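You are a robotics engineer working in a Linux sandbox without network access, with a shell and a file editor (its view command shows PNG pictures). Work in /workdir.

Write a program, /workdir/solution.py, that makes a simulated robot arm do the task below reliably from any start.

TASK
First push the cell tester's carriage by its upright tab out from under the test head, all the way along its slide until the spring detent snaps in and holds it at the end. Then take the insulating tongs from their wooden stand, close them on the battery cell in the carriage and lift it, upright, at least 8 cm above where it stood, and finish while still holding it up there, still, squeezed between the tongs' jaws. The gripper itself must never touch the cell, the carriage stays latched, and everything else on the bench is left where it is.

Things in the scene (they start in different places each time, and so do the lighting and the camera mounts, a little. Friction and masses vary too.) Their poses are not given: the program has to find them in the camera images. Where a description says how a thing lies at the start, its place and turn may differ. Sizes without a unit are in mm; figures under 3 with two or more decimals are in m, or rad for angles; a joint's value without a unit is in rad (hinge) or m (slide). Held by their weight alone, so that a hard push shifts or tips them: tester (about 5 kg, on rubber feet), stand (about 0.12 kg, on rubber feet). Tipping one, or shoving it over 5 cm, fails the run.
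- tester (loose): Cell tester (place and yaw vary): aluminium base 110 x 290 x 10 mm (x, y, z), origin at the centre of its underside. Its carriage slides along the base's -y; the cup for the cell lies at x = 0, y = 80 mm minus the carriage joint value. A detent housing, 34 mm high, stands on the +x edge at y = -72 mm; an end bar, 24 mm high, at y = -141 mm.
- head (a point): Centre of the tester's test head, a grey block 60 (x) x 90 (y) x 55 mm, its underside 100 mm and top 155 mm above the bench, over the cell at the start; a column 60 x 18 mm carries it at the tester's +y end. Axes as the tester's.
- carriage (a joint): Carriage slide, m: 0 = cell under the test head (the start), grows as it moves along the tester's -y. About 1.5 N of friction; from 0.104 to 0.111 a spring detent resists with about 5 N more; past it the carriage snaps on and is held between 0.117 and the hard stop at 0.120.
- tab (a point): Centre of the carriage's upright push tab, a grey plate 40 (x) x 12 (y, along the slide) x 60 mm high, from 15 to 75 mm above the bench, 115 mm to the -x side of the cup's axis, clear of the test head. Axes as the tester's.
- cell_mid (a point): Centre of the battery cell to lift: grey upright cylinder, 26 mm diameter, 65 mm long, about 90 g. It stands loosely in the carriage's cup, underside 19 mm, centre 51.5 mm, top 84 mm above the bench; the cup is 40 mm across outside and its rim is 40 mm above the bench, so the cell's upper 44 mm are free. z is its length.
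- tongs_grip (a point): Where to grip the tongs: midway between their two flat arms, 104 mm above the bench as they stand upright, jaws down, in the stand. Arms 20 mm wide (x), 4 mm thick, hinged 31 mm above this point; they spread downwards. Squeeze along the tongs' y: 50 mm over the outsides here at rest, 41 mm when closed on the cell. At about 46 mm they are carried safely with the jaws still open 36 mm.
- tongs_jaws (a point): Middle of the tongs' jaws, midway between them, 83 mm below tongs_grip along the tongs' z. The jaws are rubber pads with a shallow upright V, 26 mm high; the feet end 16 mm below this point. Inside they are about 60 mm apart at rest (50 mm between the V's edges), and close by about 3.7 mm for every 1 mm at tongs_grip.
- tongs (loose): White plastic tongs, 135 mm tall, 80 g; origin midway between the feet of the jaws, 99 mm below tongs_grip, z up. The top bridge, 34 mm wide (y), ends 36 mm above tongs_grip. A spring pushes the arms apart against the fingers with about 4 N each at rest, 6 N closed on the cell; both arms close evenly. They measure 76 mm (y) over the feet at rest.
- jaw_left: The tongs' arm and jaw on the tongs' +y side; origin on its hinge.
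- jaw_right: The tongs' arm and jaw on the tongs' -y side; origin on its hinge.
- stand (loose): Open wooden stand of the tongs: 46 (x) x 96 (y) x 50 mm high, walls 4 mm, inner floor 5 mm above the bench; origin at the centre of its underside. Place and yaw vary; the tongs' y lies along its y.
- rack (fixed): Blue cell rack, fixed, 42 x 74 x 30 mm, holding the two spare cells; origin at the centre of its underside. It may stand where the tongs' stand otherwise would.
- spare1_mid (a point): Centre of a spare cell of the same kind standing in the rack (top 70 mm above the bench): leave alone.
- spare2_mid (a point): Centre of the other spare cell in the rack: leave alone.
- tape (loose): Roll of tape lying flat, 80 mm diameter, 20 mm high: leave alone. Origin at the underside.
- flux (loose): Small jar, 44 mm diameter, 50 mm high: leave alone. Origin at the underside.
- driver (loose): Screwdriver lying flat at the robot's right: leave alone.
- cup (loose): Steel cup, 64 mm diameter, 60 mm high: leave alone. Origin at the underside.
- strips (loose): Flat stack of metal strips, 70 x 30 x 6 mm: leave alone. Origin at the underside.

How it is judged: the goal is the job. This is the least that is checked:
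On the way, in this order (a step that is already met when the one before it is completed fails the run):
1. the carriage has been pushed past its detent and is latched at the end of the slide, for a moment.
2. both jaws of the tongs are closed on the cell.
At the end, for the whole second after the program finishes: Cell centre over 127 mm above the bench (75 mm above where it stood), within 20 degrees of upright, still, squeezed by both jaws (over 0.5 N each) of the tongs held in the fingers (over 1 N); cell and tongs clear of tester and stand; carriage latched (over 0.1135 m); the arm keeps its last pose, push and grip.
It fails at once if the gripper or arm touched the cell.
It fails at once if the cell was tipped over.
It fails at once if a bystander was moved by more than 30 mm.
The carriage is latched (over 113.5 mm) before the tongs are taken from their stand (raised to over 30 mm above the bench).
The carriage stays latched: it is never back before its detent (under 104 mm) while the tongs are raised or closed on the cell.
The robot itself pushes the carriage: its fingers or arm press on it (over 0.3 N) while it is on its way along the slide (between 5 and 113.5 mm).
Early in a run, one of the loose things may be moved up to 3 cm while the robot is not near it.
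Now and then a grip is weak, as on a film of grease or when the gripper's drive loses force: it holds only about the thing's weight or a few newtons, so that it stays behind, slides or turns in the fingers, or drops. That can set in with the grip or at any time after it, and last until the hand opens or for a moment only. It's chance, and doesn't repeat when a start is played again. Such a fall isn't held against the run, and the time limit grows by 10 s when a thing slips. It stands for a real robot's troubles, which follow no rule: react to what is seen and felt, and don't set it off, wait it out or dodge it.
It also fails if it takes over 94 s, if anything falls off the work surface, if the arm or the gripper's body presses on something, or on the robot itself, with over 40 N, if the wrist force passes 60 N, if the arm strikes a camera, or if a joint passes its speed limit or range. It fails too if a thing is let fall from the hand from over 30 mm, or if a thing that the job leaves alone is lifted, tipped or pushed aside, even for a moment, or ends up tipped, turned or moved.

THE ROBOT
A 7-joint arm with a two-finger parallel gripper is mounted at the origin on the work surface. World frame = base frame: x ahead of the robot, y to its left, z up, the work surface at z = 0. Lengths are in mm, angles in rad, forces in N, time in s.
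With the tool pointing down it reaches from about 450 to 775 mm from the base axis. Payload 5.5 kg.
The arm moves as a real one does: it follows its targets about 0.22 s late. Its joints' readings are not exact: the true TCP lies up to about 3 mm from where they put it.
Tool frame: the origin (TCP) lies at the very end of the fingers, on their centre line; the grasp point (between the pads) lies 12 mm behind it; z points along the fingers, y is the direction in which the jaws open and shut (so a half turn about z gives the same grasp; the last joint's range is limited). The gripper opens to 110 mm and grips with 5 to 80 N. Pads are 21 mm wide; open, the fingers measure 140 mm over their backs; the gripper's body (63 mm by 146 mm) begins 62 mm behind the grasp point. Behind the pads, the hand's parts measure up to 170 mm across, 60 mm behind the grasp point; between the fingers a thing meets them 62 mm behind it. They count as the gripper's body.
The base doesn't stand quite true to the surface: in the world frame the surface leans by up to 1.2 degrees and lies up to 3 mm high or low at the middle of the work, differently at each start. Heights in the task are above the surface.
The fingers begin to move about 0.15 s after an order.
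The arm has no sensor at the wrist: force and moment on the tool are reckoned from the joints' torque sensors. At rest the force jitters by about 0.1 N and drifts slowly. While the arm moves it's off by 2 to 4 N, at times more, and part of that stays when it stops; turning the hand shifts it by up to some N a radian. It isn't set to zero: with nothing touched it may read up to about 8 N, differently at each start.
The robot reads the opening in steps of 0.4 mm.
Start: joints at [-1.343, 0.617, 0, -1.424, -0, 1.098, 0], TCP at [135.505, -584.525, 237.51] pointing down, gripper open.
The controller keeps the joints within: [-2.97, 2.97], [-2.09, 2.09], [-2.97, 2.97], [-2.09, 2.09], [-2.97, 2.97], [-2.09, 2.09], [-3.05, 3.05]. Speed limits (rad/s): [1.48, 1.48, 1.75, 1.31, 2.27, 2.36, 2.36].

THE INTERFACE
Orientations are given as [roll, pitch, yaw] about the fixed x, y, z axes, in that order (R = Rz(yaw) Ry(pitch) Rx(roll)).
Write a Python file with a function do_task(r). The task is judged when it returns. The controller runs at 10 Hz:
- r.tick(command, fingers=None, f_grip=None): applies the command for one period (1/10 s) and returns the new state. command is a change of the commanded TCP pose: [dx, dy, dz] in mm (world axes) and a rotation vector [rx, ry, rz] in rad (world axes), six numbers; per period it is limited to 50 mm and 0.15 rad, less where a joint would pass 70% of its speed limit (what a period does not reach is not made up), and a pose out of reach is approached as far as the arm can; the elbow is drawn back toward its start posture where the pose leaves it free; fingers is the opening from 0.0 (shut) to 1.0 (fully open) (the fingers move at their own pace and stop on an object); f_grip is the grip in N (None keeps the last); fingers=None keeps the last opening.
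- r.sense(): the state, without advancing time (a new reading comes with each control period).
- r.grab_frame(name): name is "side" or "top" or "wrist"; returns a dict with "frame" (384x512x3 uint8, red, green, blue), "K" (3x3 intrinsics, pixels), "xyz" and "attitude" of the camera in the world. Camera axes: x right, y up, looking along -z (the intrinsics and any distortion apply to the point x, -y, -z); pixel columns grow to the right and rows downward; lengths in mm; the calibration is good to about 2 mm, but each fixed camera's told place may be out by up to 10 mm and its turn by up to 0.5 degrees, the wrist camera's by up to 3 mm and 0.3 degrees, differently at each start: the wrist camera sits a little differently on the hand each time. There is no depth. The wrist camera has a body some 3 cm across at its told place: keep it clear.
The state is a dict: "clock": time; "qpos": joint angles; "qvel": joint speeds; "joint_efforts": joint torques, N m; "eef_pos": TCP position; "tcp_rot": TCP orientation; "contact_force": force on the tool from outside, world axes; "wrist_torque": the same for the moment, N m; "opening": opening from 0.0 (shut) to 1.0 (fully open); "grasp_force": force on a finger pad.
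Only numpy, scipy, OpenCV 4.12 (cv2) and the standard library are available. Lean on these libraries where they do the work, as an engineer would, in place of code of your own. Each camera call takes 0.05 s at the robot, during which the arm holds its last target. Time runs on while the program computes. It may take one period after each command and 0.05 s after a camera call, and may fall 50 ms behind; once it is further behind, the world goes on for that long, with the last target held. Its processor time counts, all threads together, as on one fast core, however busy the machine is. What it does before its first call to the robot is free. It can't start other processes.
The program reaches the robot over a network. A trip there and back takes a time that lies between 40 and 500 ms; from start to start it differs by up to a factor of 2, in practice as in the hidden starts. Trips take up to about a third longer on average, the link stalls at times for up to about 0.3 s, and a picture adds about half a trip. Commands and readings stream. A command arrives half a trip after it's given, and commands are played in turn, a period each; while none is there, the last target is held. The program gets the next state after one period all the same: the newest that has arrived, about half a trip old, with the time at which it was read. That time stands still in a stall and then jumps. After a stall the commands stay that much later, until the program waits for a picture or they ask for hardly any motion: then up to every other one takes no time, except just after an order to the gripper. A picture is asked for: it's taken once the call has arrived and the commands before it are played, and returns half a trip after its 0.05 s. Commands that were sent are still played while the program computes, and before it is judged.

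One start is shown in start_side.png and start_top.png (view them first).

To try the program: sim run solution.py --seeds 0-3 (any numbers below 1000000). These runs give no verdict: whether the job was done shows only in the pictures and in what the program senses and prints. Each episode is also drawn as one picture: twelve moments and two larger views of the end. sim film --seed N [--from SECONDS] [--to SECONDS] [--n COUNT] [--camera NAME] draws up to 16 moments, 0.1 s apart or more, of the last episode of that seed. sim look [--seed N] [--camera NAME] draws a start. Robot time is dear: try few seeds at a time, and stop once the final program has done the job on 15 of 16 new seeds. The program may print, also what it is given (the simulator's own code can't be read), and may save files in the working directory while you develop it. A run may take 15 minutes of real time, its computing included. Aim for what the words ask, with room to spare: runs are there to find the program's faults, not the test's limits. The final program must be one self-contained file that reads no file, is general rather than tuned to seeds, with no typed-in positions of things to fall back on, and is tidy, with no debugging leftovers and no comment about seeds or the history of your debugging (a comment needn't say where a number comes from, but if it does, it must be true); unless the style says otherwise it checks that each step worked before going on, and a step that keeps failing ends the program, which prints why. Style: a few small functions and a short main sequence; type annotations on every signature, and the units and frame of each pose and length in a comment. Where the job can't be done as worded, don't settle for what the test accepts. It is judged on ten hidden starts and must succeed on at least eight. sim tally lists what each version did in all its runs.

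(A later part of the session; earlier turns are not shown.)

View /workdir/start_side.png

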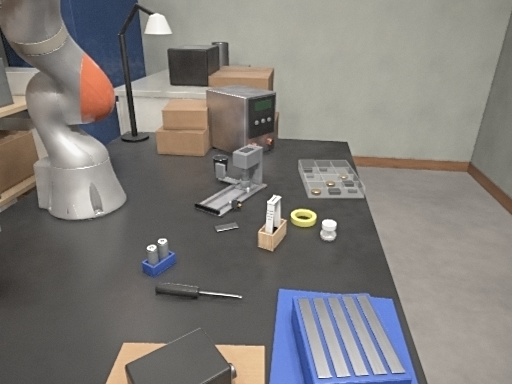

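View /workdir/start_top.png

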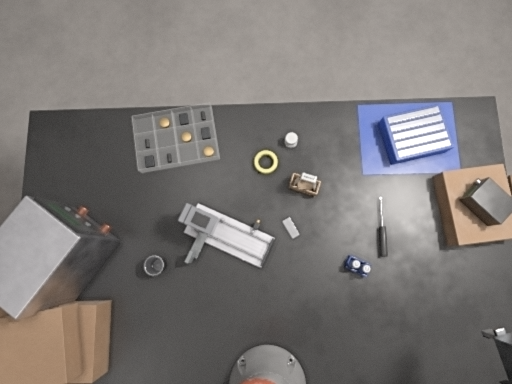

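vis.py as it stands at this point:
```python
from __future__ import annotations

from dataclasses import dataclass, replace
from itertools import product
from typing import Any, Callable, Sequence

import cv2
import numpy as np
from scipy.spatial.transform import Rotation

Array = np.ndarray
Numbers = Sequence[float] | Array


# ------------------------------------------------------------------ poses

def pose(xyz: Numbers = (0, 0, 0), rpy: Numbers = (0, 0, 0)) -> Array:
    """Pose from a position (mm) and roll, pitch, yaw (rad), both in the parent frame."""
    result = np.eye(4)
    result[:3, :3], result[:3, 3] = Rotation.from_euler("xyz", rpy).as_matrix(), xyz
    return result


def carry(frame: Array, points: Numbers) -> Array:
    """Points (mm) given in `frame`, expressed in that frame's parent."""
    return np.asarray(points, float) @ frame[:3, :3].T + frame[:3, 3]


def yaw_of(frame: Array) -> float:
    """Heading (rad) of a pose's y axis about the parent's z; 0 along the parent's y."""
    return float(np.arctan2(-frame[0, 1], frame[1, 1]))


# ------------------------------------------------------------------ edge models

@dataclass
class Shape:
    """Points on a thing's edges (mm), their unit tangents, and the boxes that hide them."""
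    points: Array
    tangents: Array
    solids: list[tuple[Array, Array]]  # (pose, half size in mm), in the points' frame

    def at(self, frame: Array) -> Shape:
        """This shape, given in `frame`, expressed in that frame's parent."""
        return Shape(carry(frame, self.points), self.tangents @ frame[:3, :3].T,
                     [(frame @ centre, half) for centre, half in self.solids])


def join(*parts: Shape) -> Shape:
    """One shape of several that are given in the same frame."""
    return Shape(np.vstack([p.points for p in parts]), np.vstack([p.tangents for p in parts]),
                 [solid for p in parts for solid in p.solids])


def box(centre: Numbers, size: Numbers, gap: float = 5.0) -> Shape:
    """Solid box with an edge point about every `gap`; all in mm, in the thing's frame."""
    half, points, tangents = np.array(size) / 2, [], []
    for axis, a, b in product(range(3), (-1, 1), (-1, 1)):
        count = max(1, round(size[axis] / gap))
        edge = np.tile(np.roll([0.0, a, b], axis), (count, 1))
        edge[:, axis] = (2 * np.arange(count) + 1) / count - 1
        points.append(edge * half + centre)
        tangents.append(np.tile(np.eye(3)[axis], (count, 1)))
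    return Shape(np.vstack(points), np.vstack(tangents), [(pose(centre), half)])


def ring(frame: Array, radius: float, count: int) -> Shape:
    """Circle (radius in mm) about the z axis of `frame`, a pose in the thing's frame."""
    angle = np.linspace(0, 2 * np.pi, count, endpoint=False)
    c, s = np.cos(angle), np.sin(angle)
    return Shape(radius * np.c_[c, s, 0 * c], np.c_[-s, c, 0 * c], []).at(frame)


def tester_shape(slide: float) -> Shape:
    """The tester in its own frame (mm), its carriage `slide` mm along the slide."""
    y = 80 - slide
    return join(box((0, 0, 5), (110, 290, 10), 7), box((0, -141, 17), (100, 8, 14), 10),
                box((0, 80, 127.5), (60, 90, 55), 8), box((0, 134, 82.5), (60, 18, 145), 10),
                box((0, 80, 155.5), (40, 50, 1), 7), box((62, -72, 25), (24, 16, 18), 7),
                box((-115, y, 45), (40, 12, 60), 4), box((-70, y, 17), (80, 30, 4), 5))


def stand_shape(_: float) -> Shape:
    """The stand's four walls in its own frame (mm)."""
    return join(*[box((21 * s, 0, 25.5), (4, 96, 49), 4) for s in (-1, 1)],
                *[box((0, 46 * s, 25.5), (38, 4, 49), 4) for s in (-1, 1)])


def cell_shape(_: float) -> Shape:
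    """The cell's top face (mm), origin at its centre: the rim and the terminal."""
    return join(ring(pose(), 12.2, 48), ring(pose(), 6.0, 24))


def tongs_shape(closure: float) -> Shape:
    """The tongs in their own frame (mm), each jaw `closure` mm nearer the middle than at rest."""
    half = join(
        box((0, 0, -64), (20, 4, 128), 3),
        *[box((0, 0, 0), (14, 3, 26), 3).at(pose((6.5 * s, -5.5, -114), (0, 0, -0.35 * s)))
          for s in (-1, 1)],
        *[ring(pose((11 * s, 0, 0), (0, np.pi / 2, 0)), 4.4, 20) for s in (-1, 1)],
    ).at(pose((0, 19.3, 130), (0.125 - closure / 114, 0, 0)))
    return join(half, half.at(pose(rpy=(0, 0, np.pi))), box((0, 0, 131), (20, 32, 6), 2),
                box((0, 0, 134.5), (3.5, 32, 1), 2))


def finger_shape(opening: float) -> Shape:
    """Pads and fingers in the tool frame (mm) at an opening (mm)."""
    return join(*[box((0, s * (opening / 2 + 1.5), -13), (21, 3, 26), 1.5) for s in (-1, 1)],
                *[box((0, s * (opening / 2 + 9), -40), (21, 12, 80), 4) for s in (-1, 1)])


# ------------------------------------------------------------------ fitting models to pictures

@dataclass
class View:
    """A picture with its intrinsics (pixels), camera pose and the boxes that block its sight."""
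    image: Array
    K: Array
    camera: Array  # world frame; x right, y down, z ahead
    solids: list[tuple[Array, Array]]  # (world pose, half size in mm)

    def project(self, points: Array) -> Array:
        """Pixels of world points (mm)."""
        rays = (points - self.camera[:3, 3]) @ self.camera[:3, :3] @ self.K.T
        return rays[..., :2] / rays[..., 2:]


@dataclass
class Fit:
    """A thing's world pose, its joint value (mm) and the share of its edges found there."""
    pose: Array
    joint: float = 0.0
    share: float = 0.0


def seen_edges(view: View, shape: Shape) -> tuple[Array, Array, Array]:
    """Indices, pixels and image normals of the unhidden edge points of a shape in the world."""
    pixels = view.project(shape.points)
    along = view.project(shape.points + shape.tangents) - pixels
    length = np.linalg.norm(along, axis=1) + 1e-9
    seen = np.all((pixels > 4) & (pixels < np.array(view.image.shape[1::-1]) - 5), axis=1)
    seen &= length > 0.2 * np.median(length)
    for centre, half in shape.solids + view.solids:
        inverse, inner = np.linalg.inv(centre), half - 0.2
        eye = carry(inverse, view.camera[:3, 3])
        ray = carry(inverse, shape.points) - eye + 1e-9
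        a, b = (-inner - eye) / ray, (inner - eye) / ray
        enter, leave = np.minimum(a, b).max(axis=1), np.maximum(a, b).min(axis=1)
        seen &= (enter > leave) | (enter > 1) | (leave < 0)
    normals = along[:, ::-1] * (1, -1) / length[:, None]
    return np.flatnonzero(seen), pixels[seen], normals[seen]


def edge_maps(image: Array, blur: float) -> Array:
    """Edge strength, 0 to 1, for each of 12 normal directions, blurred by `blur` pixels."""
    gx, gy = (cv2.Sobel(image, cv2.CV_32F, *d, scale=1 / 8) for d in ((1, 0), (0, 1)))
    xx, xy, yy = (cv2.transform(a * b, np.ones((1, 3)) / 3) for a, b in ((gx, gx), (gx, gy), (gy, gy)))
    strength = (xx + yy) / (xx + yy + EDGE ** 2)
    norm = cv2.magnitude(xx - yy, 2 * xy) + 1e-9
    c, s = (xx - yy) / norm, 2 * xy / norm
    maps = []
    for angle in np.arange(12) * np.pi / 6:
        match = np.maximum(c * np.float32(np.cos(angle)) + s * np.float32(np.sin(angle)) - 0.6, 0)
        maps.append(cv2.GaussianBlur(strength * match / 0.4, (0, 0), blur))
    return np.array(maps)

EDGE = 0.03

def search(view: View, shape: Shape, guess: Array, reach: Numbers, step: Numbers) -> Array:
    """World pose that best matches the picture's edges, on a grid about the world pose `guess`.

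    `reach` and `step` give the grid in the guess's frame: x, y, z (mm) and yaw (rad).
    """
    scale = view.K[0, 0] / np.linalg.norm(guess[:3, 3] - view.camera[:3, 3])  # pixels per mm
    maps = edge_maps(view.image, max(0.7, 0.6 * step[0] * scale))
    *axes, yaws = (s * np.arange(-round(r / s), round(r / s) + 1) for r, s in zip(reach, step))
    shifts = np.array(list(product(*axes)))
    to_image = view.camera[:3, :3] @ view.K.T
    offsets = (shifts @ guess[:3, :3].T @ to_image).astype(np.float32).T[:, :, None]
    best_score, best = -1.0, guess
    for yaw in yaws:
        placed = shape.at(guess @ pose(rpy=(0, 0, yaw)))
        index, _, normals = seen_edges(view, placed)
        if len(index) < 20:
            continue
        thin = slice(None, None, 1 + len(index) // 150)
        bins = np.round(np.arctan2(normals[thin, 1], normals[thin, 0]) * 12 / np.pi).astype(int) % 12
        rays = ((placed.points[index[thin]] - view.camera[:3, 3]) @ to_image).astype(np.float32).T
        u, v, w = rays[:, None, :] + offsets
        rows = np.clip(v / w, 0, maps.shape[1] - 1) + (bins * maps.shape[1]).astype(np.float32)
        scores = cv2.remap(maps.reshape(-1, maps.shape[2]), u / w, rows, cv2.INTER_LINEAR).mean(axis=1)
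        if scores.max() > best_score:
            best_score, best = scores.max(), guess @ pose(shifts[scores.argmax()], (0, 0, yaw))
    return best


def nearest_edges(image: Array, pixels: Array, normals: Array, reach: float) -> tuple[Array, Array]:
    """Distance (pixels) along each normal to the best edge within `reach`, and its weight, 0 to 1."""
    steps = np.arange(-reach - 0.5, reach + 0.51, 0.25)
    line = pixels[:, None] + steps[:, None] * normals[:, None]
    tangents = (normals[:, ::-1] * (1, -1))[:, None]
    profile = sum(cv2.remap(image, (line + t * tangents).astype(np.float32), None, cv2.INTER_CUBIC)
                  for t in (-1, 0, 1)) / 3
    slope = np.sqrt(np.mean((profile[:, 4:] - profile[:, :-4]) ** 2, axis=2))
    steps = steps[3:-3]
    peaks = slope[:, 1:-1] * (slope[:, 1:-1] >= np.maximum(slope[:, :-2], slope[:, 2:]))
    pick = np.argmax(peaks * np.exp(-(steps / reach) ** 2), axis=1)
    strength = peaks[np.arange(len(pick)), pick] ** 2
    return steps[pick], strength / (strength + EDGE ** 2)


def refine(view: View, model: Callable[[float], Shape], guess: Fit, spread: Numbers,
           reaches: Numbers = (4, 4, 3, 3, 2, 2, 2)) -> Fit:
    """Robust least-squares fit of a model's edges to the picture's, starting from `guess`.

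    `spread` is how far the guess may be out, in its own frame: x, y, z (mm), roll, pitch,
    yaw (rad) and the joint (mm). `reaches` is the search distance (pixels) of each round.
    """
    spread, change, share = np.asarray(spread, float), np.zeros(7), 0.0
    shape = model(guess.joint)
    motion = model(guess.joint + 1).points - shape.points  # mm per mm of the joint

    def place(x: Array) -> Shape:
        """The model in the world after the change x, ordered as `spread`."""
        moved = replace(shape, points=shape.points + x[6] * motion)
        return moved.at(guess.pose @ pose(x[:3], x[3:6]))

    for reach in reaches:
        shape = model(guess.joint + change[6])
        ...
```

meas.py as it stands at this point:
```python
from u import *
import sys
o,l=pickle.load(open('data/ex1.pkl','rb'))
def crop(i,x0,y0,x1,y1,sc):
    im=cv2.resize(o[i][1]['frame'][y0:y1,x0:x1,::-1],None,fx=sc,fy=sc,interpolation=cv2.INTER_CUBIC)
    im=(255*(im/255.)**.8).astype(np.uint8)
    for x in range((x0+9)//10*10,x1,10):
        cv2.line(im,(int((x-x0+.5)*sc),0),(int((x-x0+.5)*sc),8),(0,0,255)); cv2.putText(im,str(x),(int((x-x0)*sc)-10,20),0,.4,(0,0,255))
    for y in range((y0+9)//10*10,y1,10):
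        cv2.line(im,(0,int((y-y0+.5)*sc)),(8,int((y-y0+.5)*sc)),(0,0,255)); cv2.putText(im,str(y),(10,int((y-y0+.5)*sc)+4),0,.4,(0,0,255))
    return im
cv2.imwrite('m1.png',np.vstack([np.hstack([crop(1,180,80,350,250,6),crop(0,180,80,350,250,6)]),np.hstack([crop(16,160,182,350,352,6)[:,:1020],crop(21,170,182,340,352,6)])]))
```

```bash
cd /workdir; python3 - <<'E'
s=open('vis.py').read()
a=s.index("    spread, change, share = np.asarray")
s=s[:a]+'''    spread, change, share = np.asarray(spread, float), np.zeros(7), 0.0
    model = lru_cache(model)

    def place(x: Array) -> Fit:
        """The guess after a change that is given in units of `spread`."""
        x = x * spread
        return Fit(guess.pose @ pose(x[:3], x[3:6]), guess.joint + x[6], share)

    def in_world(fit: Fit) -> Shape:
        return model(fit.joint).at(fit.pose)

    for reach in reaches:
        index, pixels, normals = seen_edges(view, in_world(place(change)))
        if len(index) < 20:
            return replace(guess, share=0.0)
        gap, found = nearest_edges(view.image, pixels, normals, reach)
        nudged = [in_world(place(change + 0.01 * unit)).points[index] for unit in np.eye(7)]
        slopes = np.sum((view.project(np.array(nudged)) - pixels) * normals, axis=2).T / 0.01
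        step = np.zeros(7)
        for _ in range(4):
            weight = found / (1 + ((gap - slopes @ step) / (0.3 * reach)) ** 2)
            weighted = slopes.T * weight / EDGE_NOISE ** 2
            step = np.linalg.solve(weighted @ slopes + np.eye(7), weighted @ gap - change)
        change = change + step
        share = float(np.mean((found > 0.3) & (np.abs(gap - slopes @ step) < 0.8)))
    return place(change)

EDGE_NOISE=1.5
'''
s=s.replace("from itertools","from functools import lru_cache\nfrom itertools")
open('vis.py','w').write(s)
E
cat > dev.py <<'E'
import importlib,os,pickle,time,cv2,numpy as np
V=importlib.import_module(os.environ.get('M','vis'))
globals().update({k:v for k,v in vars(V).items() if not k.startswith('__')})
np.set_printoptions(precision=2,suppress=True,linewidth=160)
def mkview(f,s=None,off=(0,0,0),fingers=True):
    im=np.log(f['frame'].astype(np.float32)+30)
    C=pose(f['xyz'],f['attitude'])@np.diag([1,-1,-1,1.]); sol=[]
    if s is not None:
        T=pose(s['eef_pos'],s['tcp_rot']); C[:3,3]-=T[:3,:3]@np.array(off,float)
        sh=box((0,0,-134),(63,170,100))
        if fingers: sh=join(sh,*[box((0,k*(s['opening']*55+7.5),-40),(25,19,84)) for k in (-1,1)])
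        sol=sh.at(T).solids
    return View(im,f['K'],C,sol)
def draw(v,items,sc=3,crop=None):
    im=np.clip(np.exp(v.image)-30,0,255).astype(np.uint8)[...,::-1]
    im=cv2.resize(im,None,fx=sc,fy=sc,interpolation=cv2.INTER_CUBIC)
    for sh in items:
        i,p,n=seen_edges(v,sh)
        if not len(i): continue
        g,f=nearest_edges(v.image,p,n,2)
        for q,a,b in zip(p,g,f):
            cv2.circle(im,tuple((((q+.5)*sc-.5)*16).round().astype(int).tolist()),18,(0,200,0) if b>.3 and abs(a)<.8 else (0,0,255),-1,cv2.LINE_AA,4)
    if crop: im=im[crop[1]*sc:crop[3]*sc,crop[0]*sc:crop[2]*sc]
    return im
def show(f): return f"{f.pose[:3,3]} rpy {np.degrees(Rotation.from_matrix(f.pose[:3,:3]).as_euler('xyz'))} j {f.joint:.2f} share {f.share:.2f}"
def grid(ims,c,name='m.png'):
    while len(ims)%c: ims.append(ims[0]*0)
    cv2.imwrite(name,np.vstack([np.hstack(ims[i:i+c]) for i in range(0,len(ims),c)]))
E
cat > t1.py <<'E'
from dev import *
o,l=pickle.load(open('data/ex1.pkl','rb'))
offs=[]
for i in (0,1,2,3,4,5,6,10,13):
    f,s=o[i][1:]; v=mkview(f,s,fingers=False); T=pose(s['eef_pos'],s['tcp_rot']); op=s['opening']*110
    t=time.time()
    g=search(v,finger_shape(op),T,(4,4,4,0),(1,1,1,1))
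    r=refine(v,finger_shape,Fit(g,op),(2,2,2,0,0,0,0),(2,2,2)); d=(np.linalg.inv(T)@r.pose)[:3,3];offs.append(d); print(i,d,r.share,time.time()-t)
off=np.median(offs,0)
ims=[]
for i,q in ((3,0),(4,0),(5,0),(10,118),(11,118),(12,118)):
    f,s=o[i][1:]; v=mkview(f,s,off);t=time.time()
    g=search(v,tester_shape(q),pose((515,214,0),(0,0,.65)),(40,40,0,.1),(2.5,2.5,1,.02));t1=time.time()-t
    r=refine(v,tester_shape,Fit(g,q),(5,5,4,.01,.01,.03,5)); print(i,g[:3,3],show(r),t1,time.time()-t)
    ims.append(draw(v,[tester_shape(r.joint).at(r.pose)],2))
grid(ims,2,'m1.png')
ims=[]
for i in (0,1,2,13):
    f,s=o[i][1:]; v=mkview(f,s,off);t=time.time()
    g=search(v,stand_shape(0),pose((534,-161,0),(0,0,.52)),(40,40,0,.2),(2,2,1,.03));t1=time.time()-t
    r=refine(v,stand_shape,Fit(g,0),(5,5,4,.01,.01,.03,0)); print(i,g[:3,3],show(r),t1,time.time()-t)
    g=search(v,tongs_shape(0),r.pose@pose((0,0,5)),(8,8,0,.12),(1,1,1,.02))
    r2=refine(v,tongs_shape,Fit(g,0),(3,3,2,.02,.02,.03,1)); print('  ',g[:3,3],show(r2))
    ims.append(draw(v,[stand_shape(0).at(r.pose),tongs_shape(r2.joint).at(r2.pose)],4,(170,40,360,270)))
for i in (16,20):
    f,s=o[i][1:]; v=mkview(f,s,off,False);T=pose(s['eef_pos'],s['tcp_rot']); G=T@pose((0,0,87),(0,np.pi,0)); c=(50-s['opening']*110)*1.85
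    g=search(v,tongs_shape(c),G,(8,0,6,.12),(1,1,1,.02))
    r2=refine(v,tongs_shape,Fit(g,c),(3,3,3,.03,.05,.03,2)); print('  ',c,show(Fit(np.linalg.inv(G)@r2.pose,r2.joint,r2.share)))
    ims.append(draw(v,[tongs_shape(r2.joint).at(r2.pose)],4,(160,150,350,380)))
grid(ims,3,'m2.png')
E
python3 t1.py
```

View /workdir/m1.png

View /workdir/m2.png

```text
0 [ 0.94  2.6  -1.54] 0.725 0.058931589126586914
1 [ 1.    2.53 -1.57] 0.7375 0.04245781898498535
2 [ 0.93  2.57 -1.36] 0.8471074380165289 0.04035782814025879
3 [ 1.04  2.61 -1.54] 0.7666666666666667 0.041120290756225586
4 [ 0.99  2.52 -1.34] 0.9504132231404959 0.039685726165771484
5 [ 0.98  2.61 -1.5 ] 0.8291666666666667 0.03909659385681152
6 [3.72 2.63 4.69] 0.6347517730496454 0.040325164794921875
10 [ 1.03  2.58 -1.49] 0.7458333333333333 0.039887189865112305
13 [ 0.98  2.6  -1.6 ] 0.6916666666666667 0.03900480270385742
3 [521.53 209.54   0.  ] [519.19 209.4   -2.49] rpy [ 0.17  2.1  37.21] j -0.36 share 0.62 0.08766484260559082 0.16904926300048828
4 [518.5  213.52   0.  ] [519.51 213.41   0.95] rpy [ 0.33  1.38 37.52] j -0.29 share 0.65 0.0831754207611084 0.16409754753112793
5 [520.02 211.53   0.  ] [519.41 210.33  -0.19] rpy [ 0.67  0.77 36.65] j 0.52 share 0.57 0.08788633346557617 0.170332670211792
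10 [521.53 209.54   0.  ] [519.11 209.83  -1.42] rpy [ 0.05  1.79 37.31] j 118.35 share 0.70 0.0918574333190918 0.17399334907531738
11 [518.03 210.02   0.  ] [519.35 210.15   0.46] rpy [ 0.3  -0.67 37.44] j 118.24 share 0.71 0.09274029731750488 0.17631077766418457
12 [520.02 211.53   0.  ] [520.14 211.48   1.08] rpy [ 0.11 -0.3  37.6 ] j 117.17 share 0.69 0.08039283752441406 0.15759897232055664
0 [ 534.25 -165.47    0.  ] [ 533.84 -165.26    2.76] rpy [ 0.27  0.35 26.99] j 0.00 share 0.84 0.11530542373657227 0.13786745071411133
   [ 533.44 -166.61    7.76] [ 531.59 -166.78    3.72] rpy [ 0.69  1.1  26.  ] j -0.42 share 0.74
1 [ 532.52 -166.46    0.  ] [ 532.95 -165.04    1.84] rpy [ 0.44  0.7  27.19] j 0.00 share 0.90 0.1081697940826416 0.13019561767578125
   [ 535.69 -163.67    6.81] [ 532.14 -165.96    3.58] rpy [ 0.84  0.65 24.64] j -0.51 share 0.57
2 [ 534.99 -162.74    0.  ] [ 534.96 -164.42    2.54] rpy [ 0.47  0.29 27.04] j 0.00 share 0.82 0.10100817680358887 0.12598967552185059
   [ 535.04 -168.91    7.52] [ 534.34 -168.07    4.42] rpy [-0.21  0.58 26.06] j 0.21 share 0.70
13 [ 534.25 -165.47    0.  ] [ 533.75 -165.16    2.6 ] rpy [ 0.26  0.72 27.15] j 0.00 share 0.77 0.11022067070007324 0.13251781463623047
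   [ 533.38 -166.5     7.61] [ 531.98 -166.49    3.79] rpy [ 0.67  1.02 25.79] j -0.54 share 0.70
   7.092615384615383 [-5.17 -0.22  2.23] rpy [-0.54 -0.11  2.15] j 6.79 share 0.48
   14.669076923076926 [-0.55 -0.27  5.35] rpy [-0.34 -0.37 -5.38] j 15.10 share 0.40
```

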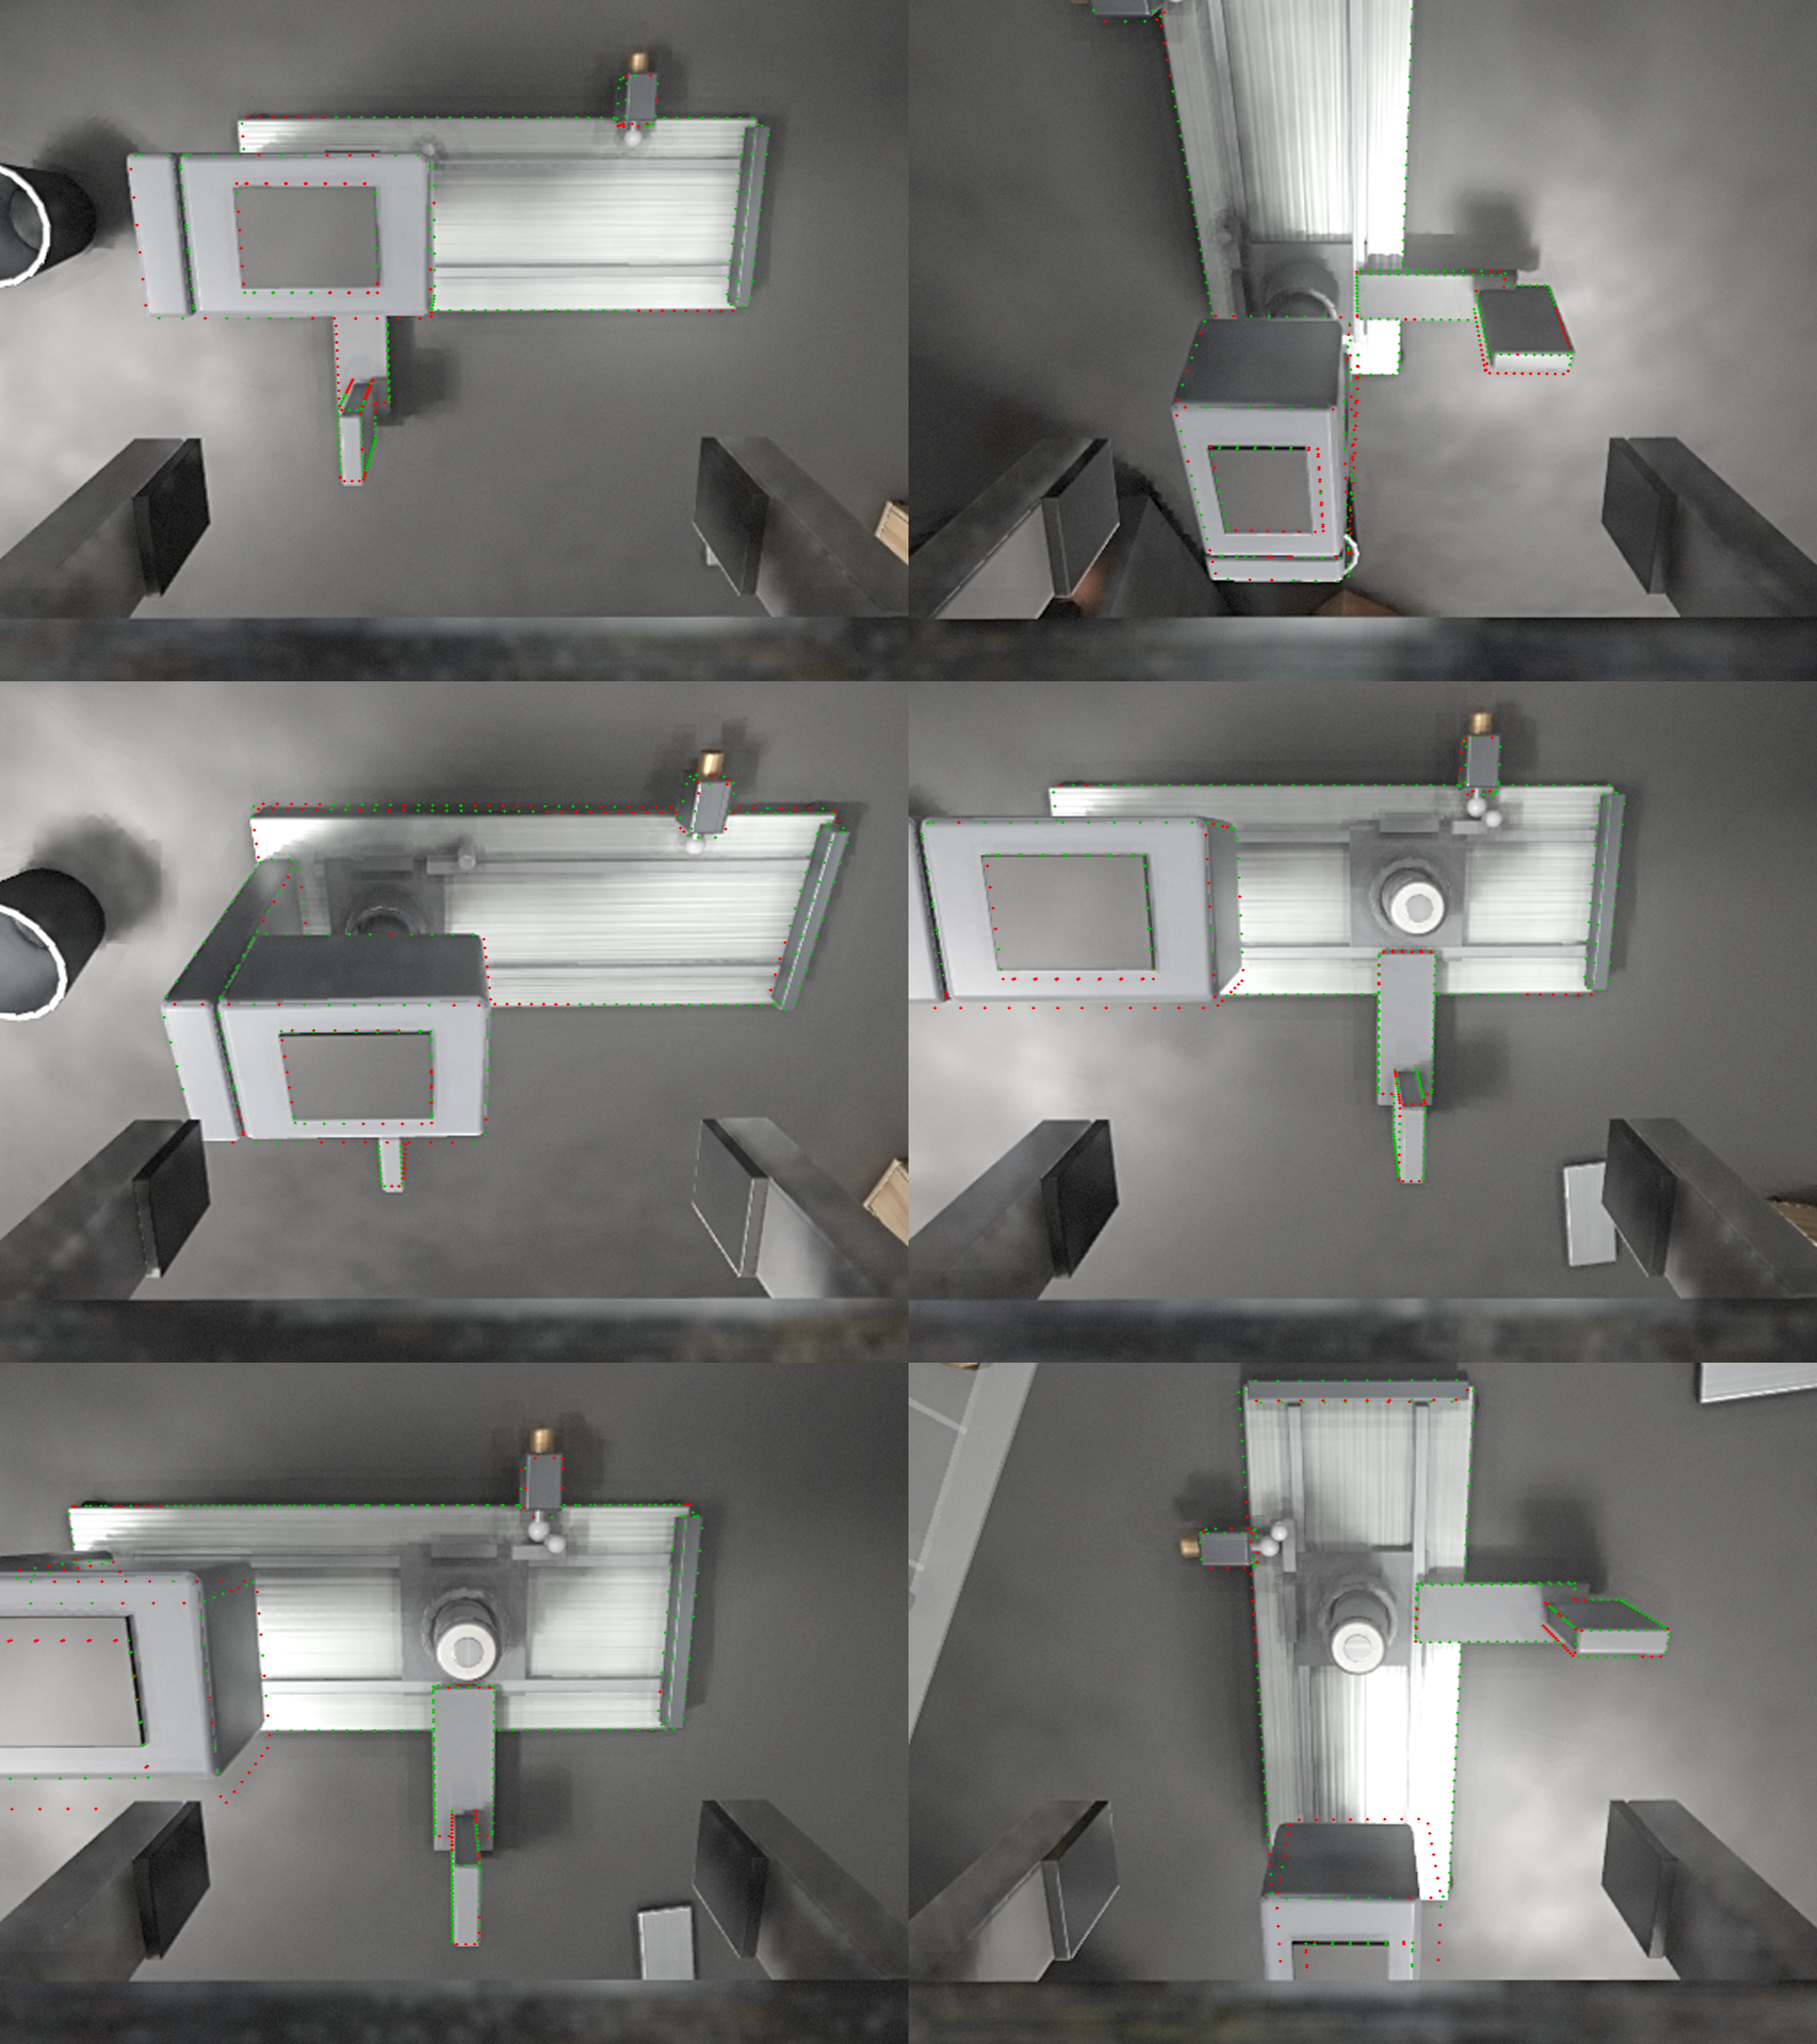

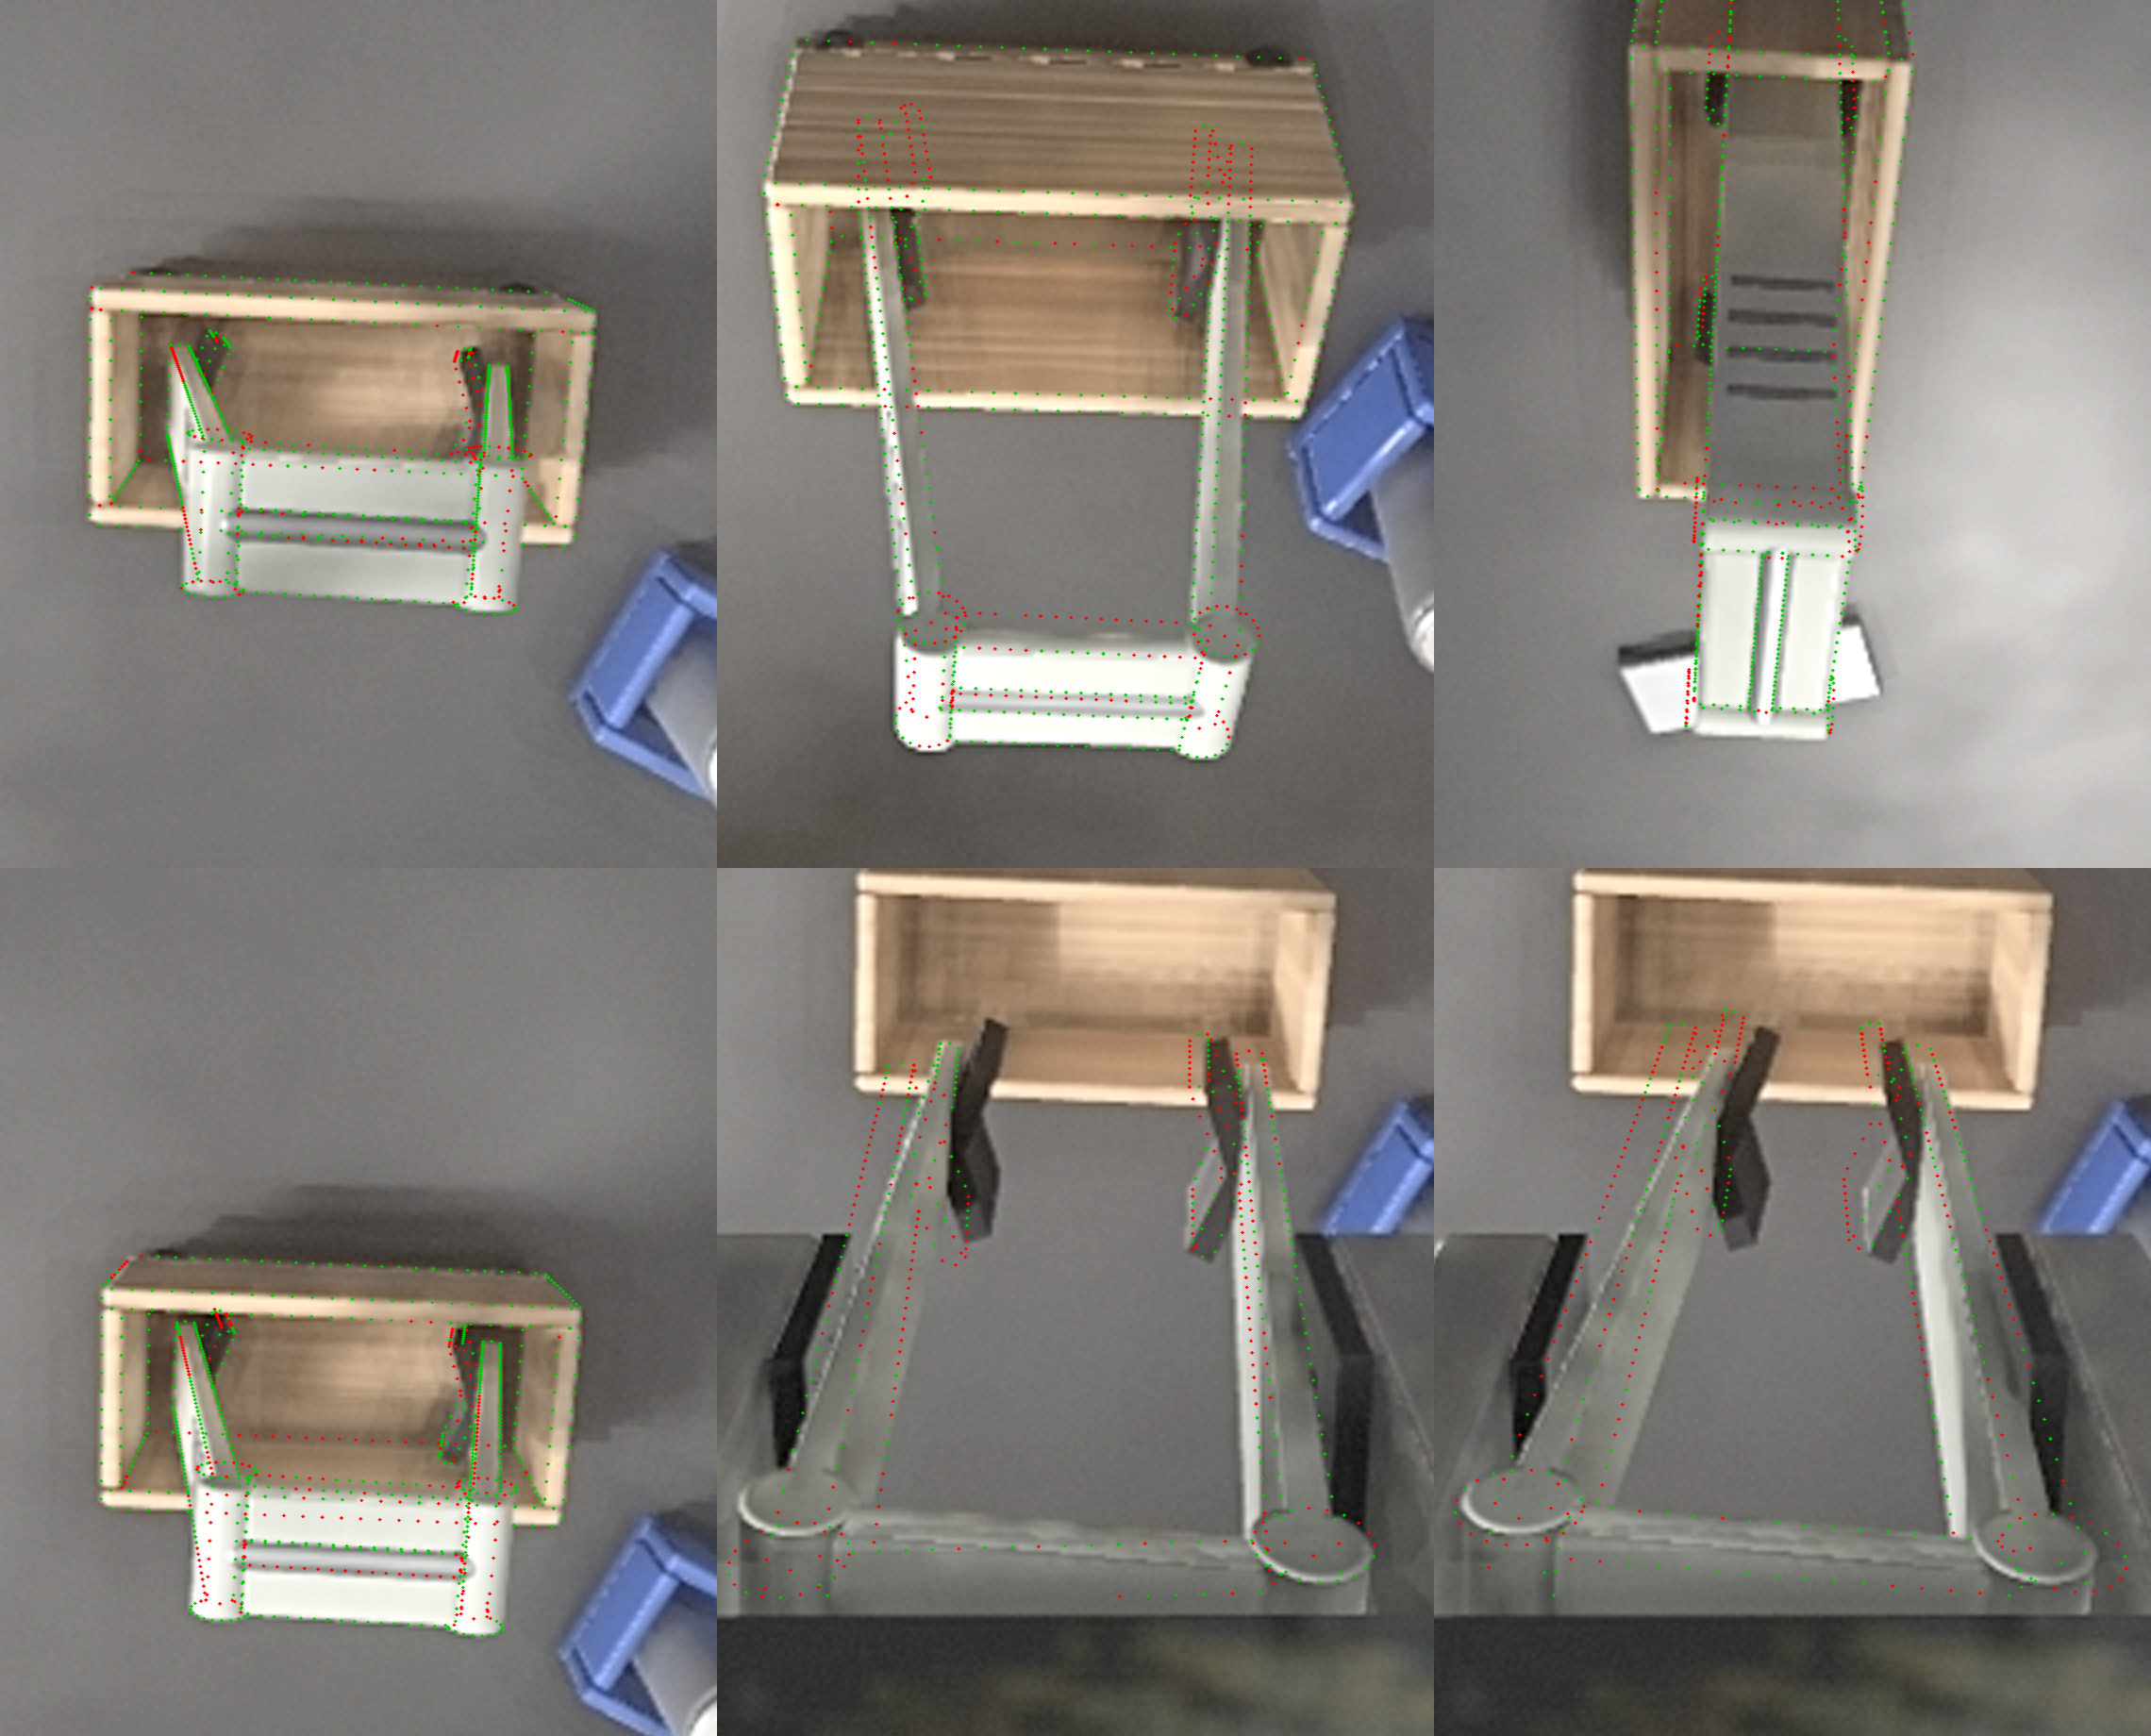

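```bash
cd /workdir; python3 - <<'E'
s=open('vis.py').read()
a=s.index("def edge_maps"); b=s.index("def nearest_edges")
s=s[:a]+'''def edge_maps(image: Array) -> Array:
    """Edge strength, 0 to 1, as a stack of pictures: one for each of 12 normal directions."""
    gx, gy = (cv2.Sobel(image, cv2.CV_32F, *d, scale=1 / 8) for d in ((1, 0), (0, 1)))
    mean = np.ones((1, 3)) / 3
    xx, xy, yy = (cv2.transform(p, mean) for p in (gx * gx, gx * gy, gy * gy))
    strength = (xx + yy) / (xx + yy + STRONG_EDGE ** 2)
    direction = cv2.phase(xx - yy, 2 * xy)  # twice the normal's angle
    return np.array([strength * np.maximum(np.cos(direction - k * np.pi / 6) - 0.6, 0) / 0.4
                     for k in range(12)])

EDGE = 0.03
STRONG_EDGE = 0.05

def search(view: View, model: Model, guess: Fit, bounds: Numbers, blurs: Numbers, count: int = 2000) -> Fit:
    """Best match of a model to the picture's edges, by an annealed random search about `guess`.

    `bounds` is how far the guess may be out, in its own frame: x, y, z (mm), roll, pitch,
    yaw (rad) and the joint (mm). `blurs` is the blur (pixels) of the edges at each stage.
    """
    shape = model(guess.joint)
    index, _, normals = seen_edges(view, shape.at(guess.pose))
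    if len(index) < 20:
        return replace(guess, share=0.0)
    thin = np.linspace(0, len(index) - 1, min(len(index), 200)).astype(int)
    points = shape.points[index[thin]]
    points = np.c_[points, model(guess.joint + 1).points[index[thin]] - points, np.ones(len(thin))]
    layer = np.round(np.arctan2(normals[thin, 1], normals[thin, 0]) * 12 / np.pi) % 12
    height, width = view.image.shape[:2]
    to_image = view.K @ (np.linalg.inv(view.camera) @ guess.pose)[:3]

    def score(tries: Array, edges: Array) -> Array:
        """Mean edge strength under the model for each row of changes, ordered as `bounds`."""
        turn = to_image[:, :3] @ Rotation.from_euler("xyz", tries[:, 3:6]).as_matrix()
        shift = tries[:, :3] @ to_image[:, :3].T + to_image[:, 3]
        matrices = np.dstack([turn, turn * tries[:, 6, None, None], shift]).transpose(1, 0, 2)
        u, v, w = matrices.astype(np.float32) @ points.T.astype(np.float32)
        rows = np.clip(v / w, 0, height - 1) + (layer * height).astype(np.float32)
        return cv2.remap(edges, u / w, rows, cv2.INTER_LINEAR).mean(axis=1)

    rng, bounds = np.random.default_rng(0), np.asarray(bounds, float)
    tries = rng.uniform(-1, 1, (4 * count, 7)) * bounds
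    for blur in blurs:
        edges = cv2.GaussianBlur(view.edges.reshape(-1, width), (0, 0), blur)
        for _ in range(4):
            elite = tries[np.argsort(-score(tries, edges))[:count // 20]]
            a, b, c = elite[rng.integers(len(elite), size=(3, count // 2))]
            tries = np.vstack([elite, np.clip(a + 0.7 * (b - c), -bounds, bounds)])
    x = elite[0]
    return Fit(guess.pose @ pose(x[:3], x[3:6]), guess.joint + x[6], float(score(elite[:1], edges)[0]))


'''+s[b:]
s=s.replace("    def project(self","""    @cached_property
    def edges(self) -> Array:
        return edge_maps(self.image)

    def project(self""").replace("import lru_cache","import cached_property, lru_cache")
s=s.replace("def join(","Model = Callable[[float], Shape]\n\n\ndef join(")
s=s.replace("(0, 19.3, 130), (0.125","(0, 19, 130), (0.131")
open('vis.py','w').write(s)
E
cat > t1.py <<'E'
from dev import *
o,l=pickle.load(open('data/ex1.pkl','rb'))
off=np.array([1,2.58,-1.5])
ims=[]
for i,q in ((3,0),(4,0),(5,0),(10,118),(11,118),(12,118)):
    f,s=o[i][1:]; v=mkview(f,s,off);t=time.time()
    g=search(v,tester_shape,Fit(pose((515,214,0),(0,0,.65)),q),(40,40,8,.03,.03,.15,5),(5,2.5,1.2));t1=time.time()-t
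    r=refine(v,tester_shape,g,(5,5,4,.01,.01,.03,5),(3,2,2)); print(i,show(g),'\n ',show(r),t1,time.time()-t)
    ims.append(draw(v,[tester_shape(r.joint).at(r.pose)],2))
grid(ims,2,'m1.png')
ims=[]
for i in (16,19,20):
    f,s=o[i][1:]; v=mkview(f,s,off,False);T=pose(s['eef_pos'],s['tcp_rot']); G=T@pose((0,0,87),(0,np.pi,0))@pose((0,0,99)); c=(50-s['opening']*110)*1.85
    m=lambda c:tongs_shape(c).at(pose((0,0,-99)))
    g=search(v,m,Fit(G,c),(8,2,10,.04,.15,.15,4),(4,2,1))
    r2=refine(v,m,g,(3,3,3,.03,.05,.03,2),(3,2,2)); print('  ',c,show(Fit(np.linalg.inv(G)@r2.pose,r2.joint,r2.share)))
    ims.append(draw(v,[m(r2.joint).at(r2.pose)],4,(160,150,350,380)))
grid(ims,3,'m2.png')
E
python3 t1.py
```

View /workdir/m2.png

```text
3 [519.28 210.26  -0.91] rpy [ 0.58  1.72 37.23] j 0.17 share 0.45 
  [518.81 209.43  -1.64] rpy [ 0.43  2.4  37.49] j -0.70 share 0.60 0.15560698509216309 0.17920136451721191
4 [520.26 212.12   2.58] rpy [ 0.49  1.71 37.26] j 0.13 share 0.44 
  [519.96 212.37   1.68] rpy [ 0.45  1.99 37.41] j -0.13 share 0.60 0.10683822631835938 0.13021111488342285
5 [517.45 208.2   -2.52] rpy [-0.15  1.69 37.54] j -1.18 share 0.44 
  [517.8  208.25  -2.72] rpy [-0.1   1.62 37.27] j -0.48 share 0.63 0.11449217796325684 0.1383368968963623
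10 [520.24 210.29  -4.17] rpy [-0.7   1.72 36.85] j 119.18 share 0.44 
  [519.11 209.72  -2.64] rpy [-0.43  2.63 37.36] j 118.42 share 0.72 0.11311888694763184 0.1373310089111328
11 [519.11 209.76  -1.18] rpy [-0.45  1.72 37.57] j 118.51 share 0.52 
  [519.21 209.91  -0.37] rpy [-0.16  1.55 37.47] j 118.46 share 0.65 0.10935211181640625 0.13396859169006348
12 [520.05 211.42   2.12] rpy [ 0.59  1.72 37.48] j 118.24 share 0.41 
  [520.07 211.47   1.84] rpy [ 0.65  1.89 37.62] j 117.74 share 0.68 0.10535621643066406 0.12820029258728027
   7.092615384615383 [ -0.17  -0.07 -10.15] rpy [-2.45  6.07 -3.93] j 8.87 share 0.49
   10.536461538461545 [-3.93 -0.66 -9.47] rpy [-2.29  2.96 -5.28] j 12.29 share 0.56
   14.669076923076926 [ 1.32  0.12 -8.74] rpy [-0.69  8.35  7.42] j 13.81 share 0.46
```

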